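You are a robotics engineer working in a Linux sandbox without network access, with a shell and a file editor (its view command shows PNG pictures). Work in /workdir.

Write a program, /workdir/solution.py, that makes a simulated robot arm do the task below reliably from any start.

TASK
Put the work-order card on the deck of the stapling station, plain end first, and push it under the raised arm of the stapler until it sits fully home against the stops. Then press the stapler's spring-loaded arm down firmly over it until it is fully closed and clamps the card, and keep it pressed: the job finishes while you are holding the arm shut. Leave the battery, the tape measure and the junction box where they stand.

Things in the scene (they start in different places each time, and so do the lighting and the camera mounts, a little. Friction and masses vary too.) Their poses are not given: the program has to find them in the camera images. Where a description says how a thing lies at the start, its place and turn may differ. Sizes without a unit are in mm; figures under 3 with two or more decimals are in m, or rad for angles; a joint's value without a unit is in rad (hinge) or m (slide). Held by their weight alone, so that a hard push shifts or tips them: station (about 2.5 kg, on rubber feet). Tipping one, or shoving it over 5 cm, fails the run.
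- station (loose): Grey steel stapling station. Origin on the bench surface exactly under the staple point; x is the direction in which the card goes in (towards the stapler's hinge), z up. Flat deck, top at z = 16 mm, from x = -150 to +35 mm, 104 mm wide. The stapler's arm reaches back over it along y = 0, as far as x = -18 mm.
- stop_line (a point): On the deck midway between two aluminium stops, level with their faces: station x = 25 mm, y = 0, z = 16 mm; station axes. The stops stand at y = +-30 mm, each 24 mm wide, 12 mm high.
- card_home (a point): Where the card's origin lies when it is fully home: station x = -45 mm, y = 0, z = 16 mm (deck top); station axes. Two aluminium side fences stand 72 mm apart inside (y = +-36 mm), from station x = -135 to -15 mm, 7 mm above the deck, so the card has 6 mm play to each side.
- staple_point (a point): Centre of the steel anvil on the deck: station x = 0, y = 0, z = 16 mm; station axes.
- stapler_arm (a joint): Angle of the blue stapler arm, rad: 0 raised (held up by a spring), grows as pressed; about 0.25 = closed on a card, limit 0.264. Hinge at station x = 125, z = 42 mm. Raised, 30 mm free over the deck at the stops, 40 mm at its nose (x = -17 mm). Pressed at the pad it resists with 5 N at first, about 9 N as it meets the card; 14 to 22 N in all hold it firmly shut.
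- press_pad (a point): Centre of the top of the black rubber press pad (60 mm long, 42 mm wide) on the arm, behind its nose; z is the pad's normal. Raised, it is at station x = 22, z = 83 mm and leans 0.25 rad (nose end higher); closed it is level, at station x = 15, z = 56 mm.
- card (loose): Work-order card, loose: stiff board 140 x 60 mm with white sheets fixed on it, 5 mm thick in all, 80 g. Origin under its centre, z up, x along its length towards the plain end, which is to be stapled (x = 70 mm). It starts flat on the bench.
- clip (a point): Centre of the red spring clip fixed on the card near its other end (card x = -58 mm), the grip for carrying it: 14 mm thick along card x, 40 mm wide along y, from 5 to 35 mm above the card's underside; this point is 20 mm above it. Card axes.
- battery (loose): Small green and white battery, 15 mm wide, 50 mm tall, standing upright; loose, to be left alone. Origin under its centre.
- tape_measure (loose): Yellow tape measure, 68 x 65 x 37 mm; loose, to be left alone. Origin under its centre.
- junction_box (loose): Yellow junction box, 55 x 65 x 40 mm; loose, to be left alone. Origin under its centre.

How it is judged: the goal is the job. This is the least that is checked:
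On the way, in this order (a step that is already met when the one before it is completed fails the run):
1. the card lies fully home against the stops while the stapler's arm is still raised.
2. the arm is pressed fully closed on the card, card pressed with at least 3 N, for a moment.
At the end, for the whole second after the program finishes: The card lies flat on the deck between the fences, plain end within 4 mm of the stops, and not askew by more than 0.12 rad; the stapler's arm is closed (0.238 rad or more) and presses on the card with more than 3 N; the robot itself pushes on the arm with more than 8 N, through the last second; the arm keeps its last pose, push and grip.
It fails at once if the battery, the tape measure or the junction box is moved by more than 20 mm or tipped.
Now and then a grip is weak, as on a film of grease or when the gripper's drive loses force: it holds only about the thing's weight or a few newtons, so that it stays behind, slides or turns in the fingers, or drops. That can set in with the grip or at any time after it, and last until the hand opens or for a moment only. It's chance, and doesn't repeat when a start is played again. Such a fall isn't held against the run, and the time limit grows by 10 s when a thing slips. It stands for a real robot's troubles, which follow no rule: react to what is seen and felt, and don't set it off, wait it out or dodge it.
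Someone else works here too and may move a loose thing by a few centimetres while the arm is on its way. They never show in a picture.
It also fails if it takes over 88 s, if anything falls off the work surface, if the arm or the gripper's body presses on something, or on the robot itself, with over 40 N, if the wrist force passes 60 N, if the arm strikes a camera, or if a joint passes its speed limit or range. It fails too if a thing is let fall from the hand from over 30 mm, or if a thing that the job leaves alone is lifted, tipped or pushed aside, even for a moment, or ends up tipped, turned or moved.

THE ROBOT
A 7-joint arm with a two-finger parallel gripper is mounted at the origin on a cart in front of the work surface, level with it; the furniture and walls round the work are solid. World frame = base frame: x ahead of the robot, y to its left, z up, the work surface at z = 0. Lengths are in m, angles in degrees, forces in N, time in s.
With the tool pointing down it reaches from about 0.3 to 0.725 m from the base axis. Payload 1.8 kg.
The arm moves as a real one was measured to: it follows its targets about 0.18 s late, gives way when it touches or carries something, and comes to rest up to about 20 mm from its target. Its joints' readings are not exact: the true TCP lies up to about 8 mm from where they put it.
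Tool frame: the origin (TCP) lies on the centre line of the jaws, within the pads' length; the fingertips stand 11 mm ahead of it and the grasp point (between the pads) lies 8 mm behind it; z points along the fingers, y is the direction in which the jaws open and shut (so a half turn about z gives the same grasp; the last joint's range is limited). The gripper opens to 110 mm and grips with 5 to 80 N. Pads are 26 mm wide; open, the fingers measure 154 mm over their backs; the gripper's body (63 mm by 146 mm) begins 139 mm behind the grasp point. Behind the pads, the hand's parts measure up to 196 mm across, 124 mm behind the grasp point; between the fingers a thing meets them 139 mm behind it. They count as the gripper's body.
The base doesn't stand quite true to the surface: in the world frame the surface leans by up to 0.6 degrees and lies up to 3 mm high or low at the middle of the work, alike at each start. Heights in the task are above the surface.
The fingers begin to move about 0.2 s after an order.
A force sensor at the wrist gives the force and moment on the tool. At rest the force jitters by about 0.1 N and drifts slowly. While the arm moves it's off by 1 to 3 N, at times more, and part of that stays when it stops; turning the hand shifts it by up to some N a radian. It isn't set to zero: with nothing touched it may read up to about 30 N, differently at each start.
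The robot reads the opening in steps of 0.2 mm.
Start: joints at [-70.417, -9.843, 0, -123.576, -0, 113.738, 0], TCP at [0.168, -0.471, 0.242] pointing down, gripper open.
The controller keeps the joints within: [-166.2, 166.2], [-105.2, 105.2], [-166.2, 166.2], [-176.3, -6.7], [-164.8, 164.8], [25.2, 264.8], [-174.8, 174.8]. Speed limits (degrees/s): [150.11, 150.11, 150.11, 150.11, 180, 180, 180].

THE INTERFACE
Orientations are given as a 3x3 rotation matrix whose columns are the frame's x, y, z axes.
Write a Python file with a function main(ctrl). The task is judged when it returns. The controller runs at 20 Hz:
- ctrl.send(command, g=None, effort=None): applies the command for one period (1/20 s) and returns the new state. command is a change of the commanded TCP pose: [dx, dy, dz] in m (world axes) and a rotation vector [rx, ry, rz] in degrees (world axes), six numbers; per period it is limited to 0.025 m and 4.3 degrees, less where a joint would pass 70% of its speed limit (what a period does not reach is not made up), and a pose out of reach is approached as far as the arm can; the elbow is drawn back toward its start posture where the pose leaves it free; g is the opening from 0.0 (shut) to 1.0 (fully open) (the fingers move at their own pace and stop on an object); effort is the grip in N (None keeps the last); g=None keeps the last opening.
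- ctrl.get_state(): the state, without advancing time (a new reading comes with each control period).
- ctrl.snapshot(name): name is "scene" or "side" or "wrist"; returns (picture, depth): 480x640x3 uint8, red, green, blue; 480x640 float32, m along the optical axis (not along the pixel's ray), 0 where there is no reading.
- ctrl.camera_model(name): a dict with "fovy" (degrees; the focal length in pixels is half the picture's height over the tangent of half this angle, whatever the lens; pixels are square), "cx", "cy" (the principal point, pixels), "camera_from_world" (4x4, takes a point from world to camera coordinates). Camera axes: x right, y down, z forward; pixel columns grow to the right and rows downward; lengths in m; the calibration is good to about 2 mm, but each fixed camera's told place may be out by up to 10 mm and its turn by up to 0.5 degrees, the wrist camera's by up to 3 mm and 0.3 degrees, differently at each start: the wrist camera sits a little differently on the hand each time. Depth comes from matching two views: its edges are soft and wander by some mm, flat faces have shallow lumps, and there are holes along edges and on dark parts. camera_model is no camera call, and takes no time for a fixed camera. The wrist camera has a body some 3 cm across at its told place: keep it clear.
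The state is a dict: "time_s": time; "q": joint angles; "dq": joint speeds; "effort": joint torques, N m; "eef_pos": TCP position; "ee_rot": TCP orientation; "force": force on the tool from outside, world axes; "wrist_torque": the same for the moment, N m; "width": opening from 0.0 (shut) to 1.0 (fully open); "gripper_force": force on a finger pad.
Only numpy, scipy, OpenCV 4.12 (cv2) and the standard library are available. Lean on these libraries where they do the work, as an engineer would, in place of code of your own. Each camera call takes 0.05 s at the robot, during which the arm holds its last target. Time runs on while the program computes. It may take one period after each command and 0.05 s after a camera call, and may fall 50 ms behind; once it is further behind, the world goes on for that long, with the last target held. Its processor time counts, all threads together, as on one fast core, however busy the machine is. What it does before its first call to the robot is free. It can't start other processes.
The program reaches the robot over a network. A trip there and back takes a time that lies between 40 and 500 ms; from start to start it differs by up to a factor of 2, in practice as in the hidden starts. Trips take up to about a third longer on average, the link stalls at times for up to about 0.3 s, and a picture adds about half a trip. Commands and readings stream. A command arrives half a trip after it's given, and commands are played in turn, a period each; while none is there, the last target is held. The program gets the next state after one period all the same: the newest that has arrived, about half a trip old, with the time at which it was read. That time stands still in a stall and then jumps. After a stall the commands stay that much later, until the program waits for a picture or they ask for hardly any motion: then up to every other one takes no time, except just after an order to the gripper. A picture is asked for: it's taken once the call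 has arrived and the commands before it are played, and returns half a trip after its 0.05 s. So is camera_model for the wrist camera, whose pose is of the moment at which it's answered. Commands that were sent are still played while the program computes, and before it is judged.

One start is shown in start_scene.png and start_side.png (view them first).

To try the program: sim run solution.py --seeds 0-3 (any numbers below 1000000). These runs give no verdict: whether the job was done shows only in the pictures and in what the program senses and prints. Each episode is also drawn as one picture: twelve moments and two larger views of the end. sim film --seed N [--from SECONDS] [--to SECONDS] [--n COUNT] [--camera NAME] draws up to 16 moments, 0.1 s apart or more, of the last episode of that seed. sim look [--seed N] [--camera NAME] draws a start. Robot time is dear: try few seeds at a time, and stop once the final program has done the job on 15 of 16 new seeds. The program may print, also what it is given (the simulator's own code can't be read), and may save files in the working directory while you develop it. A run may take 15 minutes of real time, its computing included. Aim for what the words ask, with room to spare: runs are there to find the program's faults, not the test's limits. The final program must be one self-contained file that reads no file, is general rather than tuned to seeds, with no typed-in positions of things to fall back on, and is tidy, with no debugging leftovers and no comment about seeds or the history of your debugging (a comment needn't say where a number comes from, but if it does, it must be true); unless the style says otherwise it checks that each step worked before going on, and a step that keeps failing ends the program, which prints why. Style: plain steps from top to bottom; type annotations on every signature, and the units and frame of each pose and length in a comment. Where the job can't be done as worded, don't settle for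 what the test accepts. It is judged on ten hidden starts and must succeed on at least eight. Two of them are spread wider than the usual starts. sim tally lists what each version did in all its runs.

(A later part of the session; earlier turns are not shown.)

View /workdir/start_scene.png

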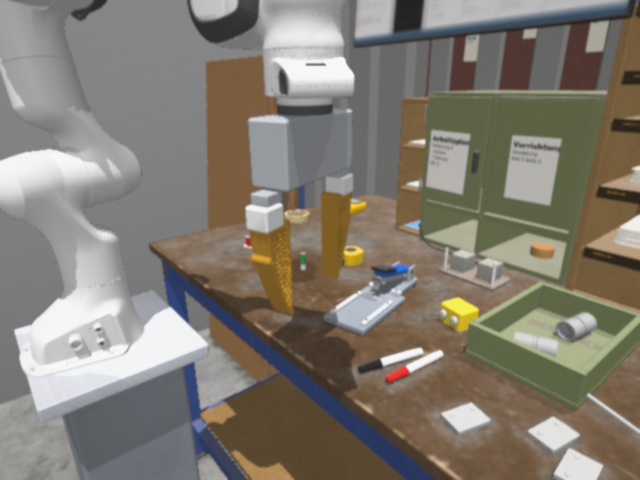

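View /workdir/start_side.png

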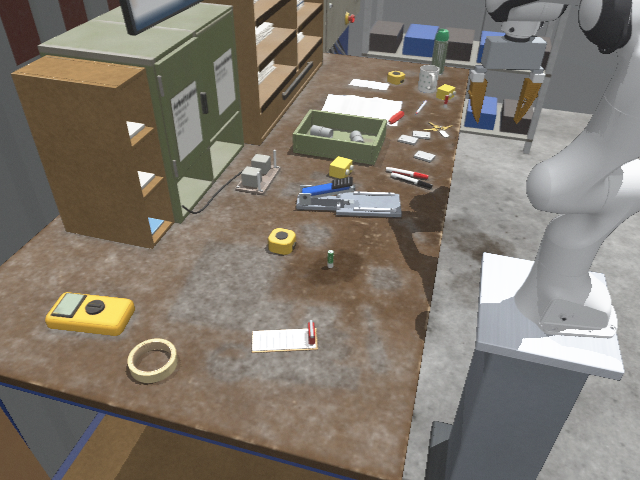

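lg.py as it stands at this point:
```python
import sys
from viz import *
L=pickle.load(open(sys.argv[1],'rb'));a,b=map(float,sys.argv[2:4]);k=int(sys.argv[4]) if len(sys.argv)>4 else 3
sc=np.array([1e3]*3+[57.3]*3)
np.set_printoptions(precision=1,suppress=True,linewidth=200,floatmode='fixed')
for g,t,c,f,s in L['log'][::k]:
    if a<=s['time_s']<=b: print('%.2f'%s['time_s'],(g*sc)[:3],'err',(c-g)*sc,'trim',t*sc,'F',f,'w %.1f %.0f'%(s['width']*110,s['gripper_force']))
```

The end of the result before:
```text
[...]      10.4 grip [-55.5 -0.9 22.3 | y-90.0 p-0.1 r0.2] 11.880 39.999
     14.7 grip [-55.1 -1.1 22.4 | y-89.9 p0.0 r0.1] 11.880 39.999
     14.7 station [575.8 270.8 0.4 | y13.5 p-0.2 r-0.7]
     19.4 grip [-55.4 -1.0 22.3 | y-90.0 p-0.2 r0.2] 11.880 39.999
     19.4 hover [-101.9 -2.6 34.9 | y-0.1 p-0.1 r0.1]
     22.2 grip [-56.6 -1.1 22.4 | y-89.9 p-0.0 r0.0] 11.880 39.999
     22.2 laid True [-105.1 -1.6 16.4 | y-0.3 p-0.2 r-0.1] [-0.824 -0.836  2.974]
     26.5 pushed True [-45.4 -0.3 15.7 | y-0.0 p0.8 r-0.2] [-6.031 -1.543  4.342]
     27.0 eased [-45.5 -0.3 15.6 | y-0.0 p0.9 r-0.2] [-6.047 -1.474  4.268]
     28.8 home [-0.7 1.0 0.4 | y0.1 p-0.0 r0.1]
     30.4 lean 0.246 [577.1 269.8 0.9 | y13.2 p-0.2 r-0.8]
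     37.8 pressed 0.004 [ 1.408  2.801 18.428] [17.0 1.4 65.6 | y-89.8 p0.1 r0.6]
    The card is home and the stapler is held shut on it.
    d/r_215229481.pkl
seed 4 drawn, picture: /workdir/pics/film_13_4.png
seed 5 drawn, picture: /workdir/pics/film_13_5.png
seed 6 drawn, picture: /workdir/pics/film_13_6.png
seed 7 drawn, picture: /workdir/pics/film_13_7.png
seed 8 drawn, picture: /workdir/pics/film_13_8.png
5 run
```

```bash
cd /workdir; python3 lg.py d/r_215207171.pkl 8.6 13.6 3; python3 lg.py d/r_215207171.pkl 30 32.6 3;python3 lg.py d/r_215207171.pkl 38 42 6; python3 -c "
import pickle,glob
for f in sorted(glob.glob('d/r_2152*')): print(f); print('\n'.join(t for t in pickle.load(open(f,'rb'))['txt'] if 'settle' in t or 'station' in t))"
```

```text
8.67 [560.5 295.5  68.2] err [ 3.0  2.0 -1.8 -0.7 -0.1  0.1] trim [-3.8  1.6  5.9 -0.3  0.4  1.1] F [ 0.5 -0.6 -0.2] w 40.1 0
9.12 [560.3 295.7  65.8] err [ 0.9  0.0  3.4 -0.8 -0.3  0.1] trim [-4.6  1.0  6.3 -0.1  0.4  1.1] F [-0.0  0.1 -0.2] w 40.1 0
9.26 [559.5 296.3  58.9] err [ 1.3 -0.8 10.3 -0.8 -0.6  0.2] trim [-4.7  1.0  6.3  0.1  0.5  1.0] F [ 0.1  0.7 -0.4] w 40.1 0
9.42 [559.0 296.7  54.2] err [-0.1 -1.6 12.9 -0.7 -0.6  0.2] trim [-4.7  1.0  6.3  0.3  0.5  1.0] F [-0.3  0.6 -0.2] w 40.1 0
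9.57 [559.0 296.7  54.2] err [-2.7 -2.5  9.3 -0.4 -0.3  0.1] trim [-4.1  1.2  6.3  0.4  0.5  1.1] F [-0.4  0.5  0.0] w 40.1 0
9.71 [559.0 296.7  52.4] err [-4.3 -3.4  8.9 -0.2 -0.2 -0.0] trim [-2.8  1.9  6.2  0.5  0.6  1.1] F [-0.4  1.0  0.2] w 40.1 0
9.87 [559.0 296.6  46.7] err [-4.4 -3.4 14.3 -0.1 -0.1 -0.0] trim [-1.5  2.9  6.2  0.6  0.6  1.1] F [-0.2  0.3  0.2] w 40.1 0
10.01 [559.1 296.6  41.1] err [-3.9 -2.9 18.5  0.0 -0.1  0.1] trim [-0.2  3.9  6.2  0.6  0.7  1.1] F [0.0 0.5 0.8] w 40.1 0
10.17 [559.1 296.5  35.5] err [-3.4 -2.3 18.9  0.1 -0.1  0.1] trim [0.9 4.8 6.2 0.6 0.7 1.0] F [-0.0  0.4  0.0] w 40.1 0
10.31 [559.1 296.5  29.9] err [-3.2 -1.8 18.1  0.1 -0.0  0.1] trim [1.8 5.5 6.2 0.6 0.7 1.0] F [-0.4  1.0 -0.3] w 40.1 0
10.47 [559.1 296.4  24.2] err [-3.1 -1.4 16.7  0.1  0.0  0.0] trim [2.8 6.0 6.2 0.6 0.7 1.0] F [-0.4  0.5  0.1] w 40.1 0
10.62 [559.1 296.4  24.2] err [-3.0 -1.2 10.9  0.1  0.1 -0.0] trim [3.7 6.5 6.2 0.5 0.7 1.0] F [-0.2  0.5  0.7] w 40.1 0
10.77 [559.1 296.4  24.2] err [-3.0 -1.2  6.2  0.0  0.1 -0.1] trim [4.6 6.9 6.2 0.5 0.7 1.0] F [-0.6  0.6  0.3] w 40.1 0
10.90 [559.1 296.4  24.2] err [-2.6 -1.1  5.0  0.0  0.1 -0.1] trim [5.4 7.2 5.1 0.5 0.7 1.0] F [-0.4  0.5  0.1] w 40.1 0
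11.07 [559.1 296.4  24.2] err [-1.2 -0.4  5.8 -0.0  0.0  0.0] trim [6.1 7.5 3.5 0.5 0.6 1.0] F [ 0.2  1.0 -0.1] w 40.1 0
11.21 [559.1 296.4  24.2] err [-0.5 -0.1  5.7 -0.0 -0.0  0.1] trim [6.3 7.6 1.8 0.5 0.6 1.0] F [-0.0  0.8  0.0] w 40.1 0
11.36 [559.1 296.4  24.2] err [-0.2 -0.0  4.3 -0.0  0.0  0.0] trim [6.5 7.6 0.2 0.5 0.6 1.0] F [0.1 0.3 0.3] w 40.1 0
11.37 [559.1 296.4  24.2] err [-0.2 -0.0  4.2 -0.0  0.0  0.0] trim [ 6.5  7.6 -0.7  0.5  0.6  1.0] F [ 0.0  0.5 -0.3] w 40.1 0
11.65 [559.1 296.4  24.2] err [ 0.1  0.1  0.5 -0.0  0.0 -0.0] trim [ 6.5  7.6 -0.7  0.5  0.6  1.0] F [ 0.1  0.4 -0.2] w 40.1 0
11.87 [559.1 296.4  24.2] err [ 0.3  0.2 -0.1 -0.0  0.0 -0.0] trim [ 6.5  7.6 -0.7  0.5  0.6  1.0] F [ 0.2 -0.0  0.2] w 40.1 0
12.02 [559.1 296.4  24.2] err [ 0.3  0.2 -0.2 -0.0  0.0 -0.0] trim [ 6.5  7.6 -0.7  0.5  0.6  1.0] F [0.4 0.2 0.1] w 40.1 0
12.17 [559.1 296.4  24.2] err [ 0.3  0.2 -0.3 -0.0  0.0 -0.0] trim [ 6.5  7.6 -0.7  0.5  0.6  1.0] F [ 0.3  0.2 -0.0] w 40.1 0
12.32 [559.1 296.4  24.2] err [ 0.4  0.2 -0.3 -0.0  0.0 -0.0] trim [ 6.5  7.6 -0.7  0.5  0.6  1.0] F [ 0.4  0.1 -0.0] w 31.0 0
12.47 [559.1 296.4  24.2] err [ 0.5  0.3 -0.3 -0.0  0.0 -0.0] trim [ 6.5  7.6 -0.7  0.5  0.6  1.0] F [ 0.2  0.4 -0.1] w 11.9 40
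12.62 [559.1 296.4  26.5] err [ 0.5  0.3 -2.6 -0.0  0.0 -0.0] trim [ 6.5  7.6 -0.7  0.5  0.6  1.0] F [-0.1  0.0  0.3] w 11.9 40
12.76 [559.1 296.4  33.3] err [ 0.5  0.3 -9.4 -0.0  0.0 -0.0] trim [ 6.3  7.5 -0.7  0.5  0.6  1.0] F [-0.1  0.0  0.4] w 11.9 40
12.92 [559.1 296.4  40.2] err [  0.5   0.3 -16.2   0.0   0.0  -0.0] trim [ 6.2  7.4 -0.7  0.5  0.6  1.0] F [-0.2  0.1  0.4] w 11.9 40
13.07 [559.1 296.4  47.0] err [  1.0   0.5 -22.7   0.0   0.0   0.0] trim [ 6.0  7.3 -0.7  0.5  0.6  1.0] F [ 0.1  0.0 -0.4] w 11.9 40
13.22 [559.1 296.4  49.2] err [  3.2   1.8 -23.0  -0.0  -0.1   0.3] trim [ 5.5  7.0 -0.7  0.5  0.6  1.0] F [-0.2  0.3 -0.6] w 11.9 40
13.36 [559.1 296.4  49.2] err [  6.7   3.7 -19.9  -0.0  -0.2   0.7] trim [ 4.2  6.3 -0.7  0.5  0.6  0.9] F [ 0.3  0.1 -1.0] w 11.9 40
30.06 [ 377.7 -237.2   44.3] err [-13.4   1.9   0.3  -0.2   0.3  -0.7] trim [ 3.4  5.1 -0.6 -1.0  0.7 -0.2] F [-6.5  0.1  5.8] w 11.2 40
30.21 [ 376.3 -236.9   44.3] err [-12.0   1.6   0.3  -0.2   0.3  -0.7] trim [ 3.4  5.1 -0.6 -1.0  0.7 -0.2] F [-6.9  0.1  6.1] w 11.2 40
30.36 [ 372.2 -236.0   44.3] err [-7.9  0.7  0.3 -0.2  0.3 -0.7] trim [ 3.4  5.4 -0.6 -0.9  0.6 -0.0] F [-6.9 -0.0  6.1] w 11.2 40
30.50 [ 370.9 -235.7   44.3] err [-6.6  0.4  0.3 -0.2  0.3 -0.7] trim [ 3.4  5.6 -0.6 -0.9  0.6  0.2] F [-6.8  0.1  6.0] w 11.2 40
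30.66 [ 370.9 -235.7   44.3] err [-6.6  0.4  0.3 -0.2  0.3 -0.7] trim [ 3.4  5.9 -0.6 -0.8  0.5  0.4] F [-6.9 -0.1  6.2] w 11.2 40
30.85 [ 370.9 -235.7   44.3] err [-6.6  0.5  0.2 -0.2  0.3 -0.7] trim [ 3.4  6.1 -0.6 -0.8  0.4  0.6] F [-6.6 -0.2  6.5] w 11.2 40
31.01 [ 370.9 -235.7   44.3] err [-6.6  0.5  0.2 -0.2  0.3 -0.7] trim [ 3.4  6.1 -0.6 -0.8  0.4  0.6] F [-5.7 -0.4  5.7] w 12.8 9
31.15 [ 370.9 -235.7   44.3] err [-3.8  2.1  0.5  0.1  0.2 -0.5] trim [ 3.4  6.1 -0.6 -0.8  0.4  0.6] F [ 0.1 -0.6  1.0] w 38.0 0
31.30 [ 370.9 -235.7   44.3] err [-2.0  4.2  0.6  0.3  0.2 -0.4] trim [ 3.4  6.1 -0.6 -0.8  0.4  0.6] F [-0.1 -0.1  1.0] w 39.8 0
31.44 [ 370.9 -235.7   44.3] err [-1.8  4.4  0.6  0.3  0.2 -0.4] trim [ 3.4  6.1 -0.6 -0.8  0.4  0.6] F [-0.0 -0.1  1.2] w 40.1 0
31.61 [ 370.9 -235.7   58.2] err [ -1.8   4.4 -13.3   0.3   0.2  -0.4] trim [ 3.5  5.7 -0.6 -0.8  0.4  0.6] F [-0.1 -0.2  1.2] w 40.1 0
31.75 [ 370.9 -235.7   79.2] err [ -1.7   4.4 -34.2   0.3   0.2  -0.4] trim [ 4.1  4.3 -0.6 -0.9  0.4  0.7] F [-0.1 -0.1  1.0] w 40.1 0
31.90 [ 370.9 -235.7  100.1] err [  1.7   2.2 -49.5   0.3  -0.0   0.1] trim [ 4.3  3.2 -0.6 -1.0  0.3  0.8] F [-0.3  0.2 -0.3] w 40.1 0
32.06 [ 370.9 -235.7  121.0] err [  5.0  -0.1 -52.1   0.2  -0.2   0.4] trim [ 3.5  2.8 -0.6 -1.1  0.4  0.8] F [-0.5  0.3 -0.1] w 40.1 0
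32.21 [ 370.9 -235.7  135.0] err [  6.7  -1.4 -42.2   0.2  -0.3   0.5] trim [ 1.8  2.9 -0.6 -1.2  0.4  0.6] F [-1.1  0.1  0.7] w 40.1 0
32.35 [ 370.9 -235.7  135.0] err [  6.3  -1.4 -20.0   0.1  -0.3   0.6] trim [-0.2  3.4 -0.6 -1.2  0.5  0.5] F [-0.5  0.4  1.0] w 40.1 0
38.23 [ 481.1 -262.9   79.2] err [ 4.3 -1.1 14.5 -0.0 -0.1  0.2] trim [ 0.0 -1.2 -0.2 -0.9 -0.5  0.7] F [-1.0  1.6  6.4] w 0.5 3
38.54 [ 479.3 -262.6   72.1] err [ 4.4 -0.9 16.9 -0.0 -0.2  0.4] trim [-0.1 -0.9 -0.1 -0.9 -0.4  0.6] F [-0.5  0.9  6.6] w 0.5 3
38.84 [ 478.7 -262.5   69.8] err [ 3.9 -0.7 15.9 -0.1 -0.2  0.6] trim [-0.1 -0.8 -0.1 -0.8 -0.3  0.3] F [0.4 0.7 7.2] w 0.5 3
39.13 [ 478.7 -262.6   64.8] err [ 3.3 -0.4 18.8 -0.1 -0.2  0.5] trim [-1.0 -0.6 -0.1 -0.8 -0.2 -0.0] F [0.8 0.7 7.0] w 0.5 4
39.44 [ 478.6 -262.7   57.3] err [ 2.6 -0.2 23.3 -0.1 -0.1  0.3] trim [-2.8 -0.2 -0.0 -0.7 -0.1 -0.3] F [0.3 0.6 7.8] w 0.5 4
39.74 [ 478.6 -262.8   49.8] err [ 1.4  0.1 24.0 -0.1  0.0 -0.1] trim [-4.0  0.0 -0.0 -0.6 -0.1 -0.4] F [-0.3  0.6  9.1] w 0.5 4
40.04 [ 478.6 -262.9   42.3] err [ 0.7  0.3 25.4 -0.2  0.0 -0.1] trim [-4.6  0.1 -0.0 -0.6 -0.1 -0.3] F [-0.8  0.8 10.9] w 0.5 7
40.33 [ 478.6 -263.0   37.9] err [ 0.9  0.3 29.2 -0.2  0.0 -0.0] trim [-5.0  0.2 -0.0 -0.5 -0.1 -0.2] F [-2.1  2.0 15.9] w 0.5 8
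40.64 [ 478.6 -263.0   36.9] err [ 1.0  0.3 29.8 -0.2 -0.0  0.0] trim [-5.5  0.3 -0.0 -0.4 -0.1 -0.2] F [-3.0  2.7 18.7] w 0.5 10
40.94 [ 478.6 -263.0   36.9] err [ 1.0  0.3 29.7 -0.2 -0.0  0.1] trim [-5.9  0.3 -0.0 -0.3 -0.1 -0.3] F [-3.0  2.7 19.5] w 0.5 10
41.24 [ 478.6 -263.0   36.9] err [ 0.9  0.3 29.7 -0.2 -0.0  0.0] trim [-5.9  0.3 -0.0 -0.3 -0.1 -0.3] F [-2.8  2.6 19.7] w 0.5 10
d/r_215200513.pkl
  6.3 settle [-1.7  3.   2.6] [-0.41  0.45  0.12]
  9.2 settle [-0.   0.  -0.1] [-0.01 -0.    0.01]
 15.9 station 0.340 0.270
 19.2 settle [-0.1 -0.6  0.4] [0.   0.   0.15]
 19.2 station 0.270 0.280
 21.7 station 0.250 0.250
 28.8 station 0.340 0.330
 30.5 station 0.400 0.390
 32.4 settle [-0.4 -1.8 -0.4] [-0.56 -0.14  0.01]
d/r_215203292.pkl
  8.9 settle [-3.7 -0.3  1.6] [-0.55 -0.12  0.37]
 11.8 settle [1.2 1.2 0.1] [-0.09  0.01  0.02]
 18.8 station 0.250 0.250
 23.3 settle [-2.5  0.5 -0.6] [ 0.03 -0.    0.32]
 23.3 station 0.250 0.280
 25.0 settle [-0.7  1.   0.2] [ 0.02 -0.11  0.25]
 25.0 station 0.260 0.280
 27.6 station 0.230 0.250
 34.3 station 0.330 0.300
 36.1 station 0.400 0.360
 38.2 settle [-0.7 -0.4  0.7] [ 0.09  0.14 -0.04]
d/r_215204682.pkl
  6.3 settle [-1.8  2.4  2.9] [0.16 0.47 0.06]
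  9.3 settle [-0.3  0.3 -0. ] [-0.13  0.02  0.01]
 15.1 station 0.280 0.260
 19.6 settle [-3.2 -0.2 -1.1] [ 0.14 -0.02 -0.5 ]
 19.6 station 0.250 0.290
 22.4 station 0.260 0.250
 29.3 station 0.360 0.330
 31.1 station 0.370 0.370
 33.7 settle [-3.3 -0.4 -0.6] [-0.33 -0.21 -0.15]
d/r_215207171.pkl
  8.8 settle [-2.6 -1.6  0.8] [ 0.73  0.15 -0.08]
 11.8 settle [-0.1 -0.1 -0. ] [ 0.   -0.02  0.06]
 18.9 station 0.350 0.260
 21.8 settle [-0.9  0.4  0.8] [0.53 0.02 0.13]
 21.8 station 0.270 0.270
 23.4 settle [-0.7  0.5  0.9] [-0.02 -0.03  0.09]
 23.4 station 0.270 0.280
 25.8 station 0.260 0.260
 32.5 station 0.360 0.320
 34.1 station 0.410 0.380
 36.6 settle [-1.9  1.5 -0.7] [-0.    0.08 -0.01]
d/r_215229481.pkl
  5.9 settle [-1.5  2.6  2. ] [0.07 0.51 0.12]
  8.8 settle [-0.1 -0.  -0.2] [-0.05 -0.02  0.03]
 14.7 station 0.260 0.250
 19.4 settle [-2.1 -0.7 -0.7] [-0.03  0.04 -0.23]
 19.4 station 0.250 0.270
 22.2 station 0.240 0.240
 28.8 station 0.320 0.310
 30.4 station 0.400 0.400
 32.0 settle [ 0.1 -0.9 -0.9] [-0.23 -0.45  0.34]
```

```bash
cd /workdir; python3 lg.py d/r_215207171.pkl 13.0 14.3 1; echo; python3 lg.py d/r_215204682.pkl 9.8 12 1; echo; python3 lg.py d/r_215200513.pkl 10.3 11.8 2; sim tally
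```

```text
13.02 [559.1 296.4  44.7] err [  0.7   0.4 -20.7   0.0   0.0   0.0] trim [ 6.0  7.3 -0.7  0.5  0.6  1.0] F [ 0.0  0.0 -0.0] w 11.9 40
13.07 [559.1 296.4  47.0] err [  1.0   0.5 -22.7   0.0   0.0   0.0] trim [ 6.0  7.3 -0.7  0.5  0.6  1.0] F [ 0.1  0.0 -0.4] w 11.9 40
13.11 [559.1 296.4  49.2] err [  1.4   0.7 -24.6   0.0  -0.0   0.1] trim [ 5.9  7.2 -0.7  0.5  0.6  1.0] F [-0.0  0.1 -0.4] w 11.9 40
13.17 [559.1 296.4  49.2] err [  2.2   1.2 -23.9   0.0  -0.0   0.2] trim [ 5.7  7.1 -0.7  0.5  0.6  1.0] F [-0.2  0.2 -0.4] w 11.9 40
13.22 [559.1 296.4  49.2] err [  3.2   1.8 -23.0  -0.0  -0.1   0.3] trim [ 5.5  7.0 -0.7  0.5  0.6  1.0] F [-0.2  0.3 -0.6] w 11.9 40
13.26 [559.1 296.4  49.2] err [  4.2   2.3 -22.2  -0.0  -0.1   0.4] trim [ 5.2  6.8 -0.7  0.5  0.6  0.9] F [-0.0  0.4 -0.9] w 11.9 40
13.31 [559.1 296.4  49.2] err [  5.4   3.0 -21.1  -0.0  -0.2   0.5] trim [ 4.8  6.6 -0.7  0.5  0.6  0.9] F [ 0.3  0.1 -1.1] w 11.9 40
13.36 [559.1 296.4  49.2] err [  6.7   3.7 -19.9  -0.0  -0.2   0.7] trim [ 4.2  6.3 -0.7  0.5  0.6  0.9] F [ 0.3  0.1 -1.0] w 11.9 40
13.42 [559.1 296.4  49.2] err [  8.1   4.5 -18.3  -0.0  -0.3   0.9] trim [ 3.6  5.9 -0.7  0.5  0.7  0.8] F [ 0.1 -0.0 -0.9] w 11.9 40
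13.91 [559.1 296.4  56.4] err [ 10.3   5.6 -16.4  -0.0  -0.4   1.3] trim [ 2.8  5.5 -0.7  0.5  0.7  0.7] F [-0.2  0.2 -0.9] w 11.2 40
13.97 [559.1 296.4  63.5] err [ 10.2   5.5 -23.5  -0.0  -0.4   1.2] trim [ 1.7  4.9 -0.7  0.5  0.7  0.6] F [-0.2  0.3 -0.9] w 11.2 40
14.02 [559.1 296.4  70.7] err [ 10.1   5.5 -30.7  -0.0  -0.4   1.2] trim [ 0.7  4.4 -0.7  0.5  0.8  0.4] F [-0.1  0.3 -0.8] w 11.2 40
14.06 [559.1 296.4  77.8] err [ 10.0   5.4 -37.7  -0.0  -0.4   1.2] trim [-0.3  3.8 -0.7  0.5  0.8  0.3] F [-0.0  0.3 -1.0] w 11.2 40
14.12 [559.1 296.4  85.0] err [  9.2   4.9 -43.9  -0.0  -0.4   1.1] trim [-1.3  3.3 -0.7  0.5  0.9  0.2] F [-0.1  0.5 -1.3] w 11.2 40
14.17 [559.1 296.4  92.1] err [  8.2   4.3 -48.7  -0.0  -0.3   0.9] trim [-2.2  2.8 -0.7  0.5  0.9  0.1] F [-0.2  0.4 -1.5] w 11.2 40
14.20 [559.1 296.4  99.3] err [  7.6   3.8 -53.3  -0.0  -0.3   0.7] trim [-3.0  2.4 -0.7  0.5  0.9  0.0] F [-0.6  0.3 -1.4] w 11.2 40
14.27 [559.1 296.4 106.4] err [  6.5   3.0 -53.3  -0.0  -0.2   0.5] trim [-3.8  2.0 -0.7  0.5  1.0 -0.1] F [-0.8  0.2 -1.2] w 11.2 40

9.84 [ 544.9 -208.5   22.8] err [ 0.9 -0.4 -1.9 -0.0 -0.0 -0.0] trim [ 9.5 -0.9 -2.0  0.3  0.8  0.9] F [-0.2 -0.2  0.3] w 11.9 40
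9.88 [ 544.9 -208.5   22.8] err [ 0.9 -0.4 -1.8 -0.0 -0.0 -0.0] trim [ 9.5 -0.9 -2.0  0.3  0.8  0.9] F [-0.3 -0.2  0.6] w 11.9 40
9.92 [ 544.9 -208.5   22.8] err [ 0.9 -0.4 -1.9 -0.0 -0.0 -0.0] trim [ 9.5 -0.9 -2.0  0.3  0.8  0.9] F [-0.2 -0.3  0.8] w 11.9 40
9.99 [ 544.9 -208.5   22.8] err [ 0.9 -0.4 -1.9 -0.0 -0.0 -0.0] trim [ 9.5 -0.9 -2.0  0.3  0.8  0.9] F [-0.1 -0.3  0.9] w 11.9 30
10.03 [ 544.9 -208.5   22.8] err [ 0.9 -0.4 -1.9 -0.0 -0.0 -0.0] trim [ 9.5 -0.9 -2.0  0.3  0.8  0.9] F [-0.1 -0.3  0.7] w 13.3 9
10.09 [ 544.9 -208.5   22.8] err [ 0.9 -0.4 -1.9 -0.1 -0.0 -0.0] trim [ 9.5 -0.9 -2.0  0.3  0.8  0.9] F [-0.1 -0.3  0.5] w 13.7 4
10.13 [ 544.9 -208.5   22.8] err [ 0.9 -0.4 -1.9 -0.1 -0.0 -0.0] trim [ 9.5 -0.9 -2.0  0.3  0.8  0.9] F [-0.1 -0.4  0.5] w 13.7 3
10.18 [ 544.9 -208.5   22.8] err [ 0.9 -0.3 -1.9 -0.1 -0.0 -0.0] trim [ 9.5 -0.9 -2.0  0.3  0.8  0.9] F [-0.1 -0.3  0.5] w 13.7 3
10.22 [ 544.9 -208.5   25.3] err [ 0.9 -0.3 -4.4 -0.1 -0.0 -0.0] trim [ 9.5 -0.9 -2.0  0.3  0.8  0.9] F [-0.1 -0.2  0.5] w 13.7 3
10.28 [ 544.9 -208.5   27.8] err [ 0.9 -0.4 -6.9 -0.1 -0.0 -0.0] trim [ 9.4 -0.9 -2.0  0.3  0.8  0.9] F [-0.1 -0.2  0.6] w 13.7 3
10.34 [ 544.9 -208.5   30.3] err [ 0.9 -0.4 -9.4 -0.1 -0.0 -0.0] trim [ 9.3 -0.9 -2.0  0.3  0.8  0.9] F [-0.1 -0.3  0.5] w 13.7 3
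10.38 [ 544.9 -208.5   32.8] err [  0.9  -0.4 -11.9  -0.1  -0.0  -0.0] trim [ 9.2 -0.8 -2.0  0.3  0.8  0.9] F [-0.1 -0.3  0.6] w 13.7 3
10.43 [ 544.9 -208.5   35.3] err [  0.9  -0.4 -14.4  -0.1  -0.0  -0.0] trim [ 9.1 -0.8 -2.0  0.3  0.9  0.9] F [-0.3 -0.2  0.6] w 13.7 3
10.48 [ 544.9 -208.5   37.8] err [  1.0  -0.4 -16.8  -0.1  -0.0  -0.0] trim [ 9.0 -0.8 -2.0  0.3  0.9  0.9] F [-0.4 -0.2  0.4] w 13.7 3
10.53 [ 544.9 -208.5   40.3] err [  1.2  -0.4 -19.2  -0.1  -0.0   0.0] trim [ 8.9 -0.7 -2.0  0.3  0.9  0.9] F [-0.6 -0.1 -0.0] w 13.7 3
10.59 [ 544.9 -208.5   42.8] err [  1.9  -0.7 -21.1  -0.1  -0.0   0.1] trim [ 8.8 -0.7 -2.0  0.3  0.9  0.9] F [-0.7 -0.1 -0.4] w 13.7 3
10.63 [ 544.9 -208.5   45.3] err [  2.7  -1.0 -23.1  -0.2  -0.0   0.2] trim [ 8.6 -0.6 -2.0  0.3  0.9  0.9] F [-0.9 -0.2 -0.6] w 13.7 3
10.69 [ 544.9 -208.5   47.8] err [  4.1  -1.5 -24.5  -0.2  -0.0   0.3] trim [ 8.4 -0.5 -2.0  0.4  0.9  0.9] F [-1.0 -0.3 -0.5] w 13.7 3
10.73 [ 544.9 -208.5   47.8] err [  5.2  -1.9 -23.6  -0.2  -0.0   0.4] trim [ 8.0 -0.4 -2.0  0.4  0.9  0.9] F [-0.8 -0.5 -0.6] w 13.7 3
10.79 [ 544.9 -208.5   47.8] err [  6.8  -2.4 -22.1  -0.2  -0.0   0.6] trim [ 7.4 -0.2 -2.0  0.4  0.9  0.8] F [-0.4 -0.6 -0.9] w 11.4 40
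10.84 [ 544.9 -208.5   47.8] err [  8.1  -2.9 -20.7  -0.1  -0.0   0.8] trim [ 6.8  0.1 -2.0  0.4  0.9  0.7] F [-0.2 -0.7 -1.3] w 11.4 40
10.89 [ 544.9 -208.5   47.8] err [  9.2  -3.3 -19.1  -0.1  -0.0   1.0] trim [ 5.9  0.4 -2.0  0.4  0.9  0.7] F [-0.2 -0.3 -1.2] w 11.4 40
10.91 [ 544.9 -208.5   47.8] err [  9.5  -3.5 -18.5  -0.1  -0.0   1.0] trim [ 5.0  0.7 -2.0  0.4  0.9  0.6] F [-0.3 -0.1 -1.1] w 11.4 40
10.99 [ 544.9 -208.5   47.8] err [ 10.4  -3.9 -15.6  -0.1  -0.1   1.2] trim [ 4.1  1.0 -2.0  0.4  0.9  0.5] F [-0.2  0.4 -0.9] w 11.4 40
11.37 [ 544.9 -208.5   55.0] err [  8.5  -3.3 -18.5  -0.0  -0.1   0.9] trim [ 3.0  1.4 -2.0  0.5  0.9  0.3] F [-0.3  0.4 -0.9] w 11.4 40
11.42 [ 544.9 -208.5   62.3] err [  8.5  -3.2 -25.8  -0.0  -0.1   0.9] trim [ 2.2  1.8 -2.0  0.5  0.9  0.3] F [-0.4  0.5 -0.9] w 11.4 40
11.47 [ 544.9 -208.5   69.6] err [  8.4  -3.2 -33.1  -0.0  -0.1   0.9] trim [ 1.3  2.1 -2.0  0.5  0.9  0.2] F [-0.6  0.2 -0.7] w 11.4 40
11.50 [ 544.9 -208.5   76.8] err [  8.4  -3.2 -40.3  -0.0  -0.1   0.9] trim [ 0.5  2.4 -2.0  0.5  0.9  0.1] F [-0.4  0.2 -0.7] w 11.4 40
11.56 [ 544.9 -208.5   84.1] err [  8.3  -3.2 -47.5  -0.0  -0.1   0.9] trim [-0.3  2.7 -2.0  0.5  0.9 -0.0] F [-0.3  0.1 -0.9] w 11.4 40
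11.62 [ 544.9 -208.5   91.4] err [  7.2  -2.9 -53.8  -0.0  -0.1   0.7] trim [-1.2  3.0 -2.0  0.5  0.9 -0.1] F [-0.3  0.2 -1.5] w 11.4 40
11.67 [ 544.9 -208.5   98.7] err [  6.0  -2.5 -58.7  -0.0  -0.1   0.5] trim [-1.9  3.3 -2.0  0.5  0.9 -0.2] F [-0.1  0.3 -2.1] w 11.4 40
11.72 [ 544.9 -208.5  105.9] err [  4.9  -2.2 -62.1  -0.0  -0.1   0.3] trim [-2.5  3.6 -2.0  0.5  0.9 -0.2] F [ 0.1  0.6 -2.5] w 11.4 40
11.77 [ 544.9 -208.5  113.2] err [  4.0  -2.1 -64.2  -0.0  -0.1   0.2] trim [-3.0  3.8 -2.0  0.5  0.9 -0.2] F [ 0.4  0.5 -2.6] w 11.4 40
11.81 [ 544.9 -208.5  120.5] err [  3.5  -2.0 -66.2  -0.0  -0.1   0.1] trim [-3.4  4.0 -2.1  0.5  1.0 -0.3] F [ 0.3  0.3 -2.0] w 11.4 40
11.87 [ 544.9 -208.5  127.7] err [  2.8  -1.9 -65.1  -0.0  -0.1  -0.0] trim [-3.7  4.2 -2.1  0.5  1.0 -0.3] F [-0.1 -0.3 -1.4] w 11.4 40
11.92 [ 544.9 -208.5  135.0] err [  2.3  -1.8 -64.5  -0.0  -0.1  -0.1] trim [-4.0  4.4 -2.1  0.5  1.0 -0.3] F [-0.4 -0.4 -0.6] w 11.4 40
11.97 [ 544.9 -208.5  135.0] err [  1.7  -1.6 -56.3  -0.0  -0.2  -0.1] trim [-4.2  4.6 -2.1  0.5  1.0 -0.3] F [-0.5 -0.4 -0.1] w 11.4 40
12.00 [ 544.9 -208.5  135.0] err [  1.4  -1.5 -50.7  -0.0  -0.2  -0.1] trim [-4.4  4.7 -2.1  0.5  1.0 -0.3] F [ 0.0 -0.7  0.1] w 11.4 40

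10.38 [ 579.4 -287.2   43.5] err [  1.4  -0.7 -16.9   0.0  -0.0   0.1] trim [ 8.9 -1.8 -1.5  0.5  0.7  1.0] F [-0.4 -0.7 -1.2] w 11.9 40
10.47 [ 579.4 -287.2   48.0] err [  2.7  -1.3 -20.3   0.0  -0.1   0.2] trim [ 8.5 -1.6 -1.5  0.5  0.7  1.0] F [-0.5 -0.3 -1.3] w 11.9 40
10.48 [ 579.4 -287.2   52.6] err [  2.9  -1.4 -24.6   0.0  -0.1   0.2] trim [ 8.0 -1.3 -1.5  0.5  0.7  0.9] F [-0.3  0.4 -0.9] w 11.9 40
10.69 [ 579.4 -287.2   52.6] err [  8.1  -3.9 -19.8  -0.0  -0.2   0.9] trim [ 7.3 -1.0 -1.5  0.5  0.7  0.8] F [-0.4 -0.6 -1.0] w 11.9 40
10.78 [ 579.4 -287.2   52.6] err [  9.7  -4.7 -17.4  -0.0  -0.3   1.1] trim [ 5.6 -0.2 -1.5  0.5  0.7  0.7] F [-0.4 -1.0 -1.3] w 11.9 40
10.89 [ 579.4 -287.2   52.6] err [ 10.8  -5.3 -14.0  -0.0  -0.3   1.3] trim [ 3.6  0.8 -1.5  0.5  0.8  0.4] F [-0.2 -0.8 -0.9] w 11.9 40
11.27 [ 579.4 -287.2   67.5] err [  8.7  -4.2 -25.0  -0.0  -0.3   1.0] trim [ 1.6  1.8 -1.5  0.5  0.9  0.2] F [-0.1 -0.5 -0.6] w 11.9 40
11.37 [ 579.4 -287.2   82.5] err [  8.6  -4.2 -40.0   0.0  -0.3   0.9] trim [-0.1  2.6 -1.5  0.5  0.9  0.0] F [-0.0 -0.6 -1.1] w 11.9 40
11.47 [ 579.4 -287.2   97.5] err [  7.3  -3.7 -53.4   0.0  -0.2   0.7] trim [-1.8  3.4 -1.5  0.5  1.0 -0.2] F [-0.2 -0.4 -1.2] w 11.9 40
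11.57 [ 579.4 -287.2  112.5] err [  4.9  -2.8 -60.6  -0.0  -0.2   0.3] trim [-3.1  4.1 -1.5  0.5  1.0 -0.3] F [-0.0 -0.5 -1.7] w 11.9 40
11.67 [ 579.4 -287.2  127.5] err [  3.4  -2.4 -63.1  -0.0  -0.1   0.1] trim [-4.0  4.6 -1.5  0.5  1.0 -0.3] F [ 0.6 -1.0 -1.7] w 11.9 40
11.78 [ 579.4 -287.2  135.0] err [  2.1  -1.9 -51.9  -0.0  -0.1  -0.1] trim [-4.6  5.1 -1.5  0.5  1.1 -0.4] F [ 1.2 -0.7 -0.6] w 11.9 40
version 1, probe0.py: 2 runs, on seeds 1-2; peak wrist force 0 N, highest fall 0 mm, largest shift of a thing to be left alone 0 mm
version 2, probe1.py: 2 runs, on seeds 1-2; peak wrist force 3 N, highest fall 0 mm, largest shift of a thing to be left alone 0 mm
version 3, dbg.py: 1 runs, on seeds 1; peak wrist force 10 N, highest fall 5 mm, largest shift of a thing to be left alone 0 mm
version 4, dbg.py: 3 runs, on seeds 1-3; peak wrist force 21 N, highest fall 0 mm, largest shift of a thing to be left alone 0 mm
version 5, dbg.py: 5 runs, on seeds 4-8; peak wrist force 21 N, highest fall 1 mm, largest shift of a thing to be left alone 0 mm
The program as it stands hasn't run.
```

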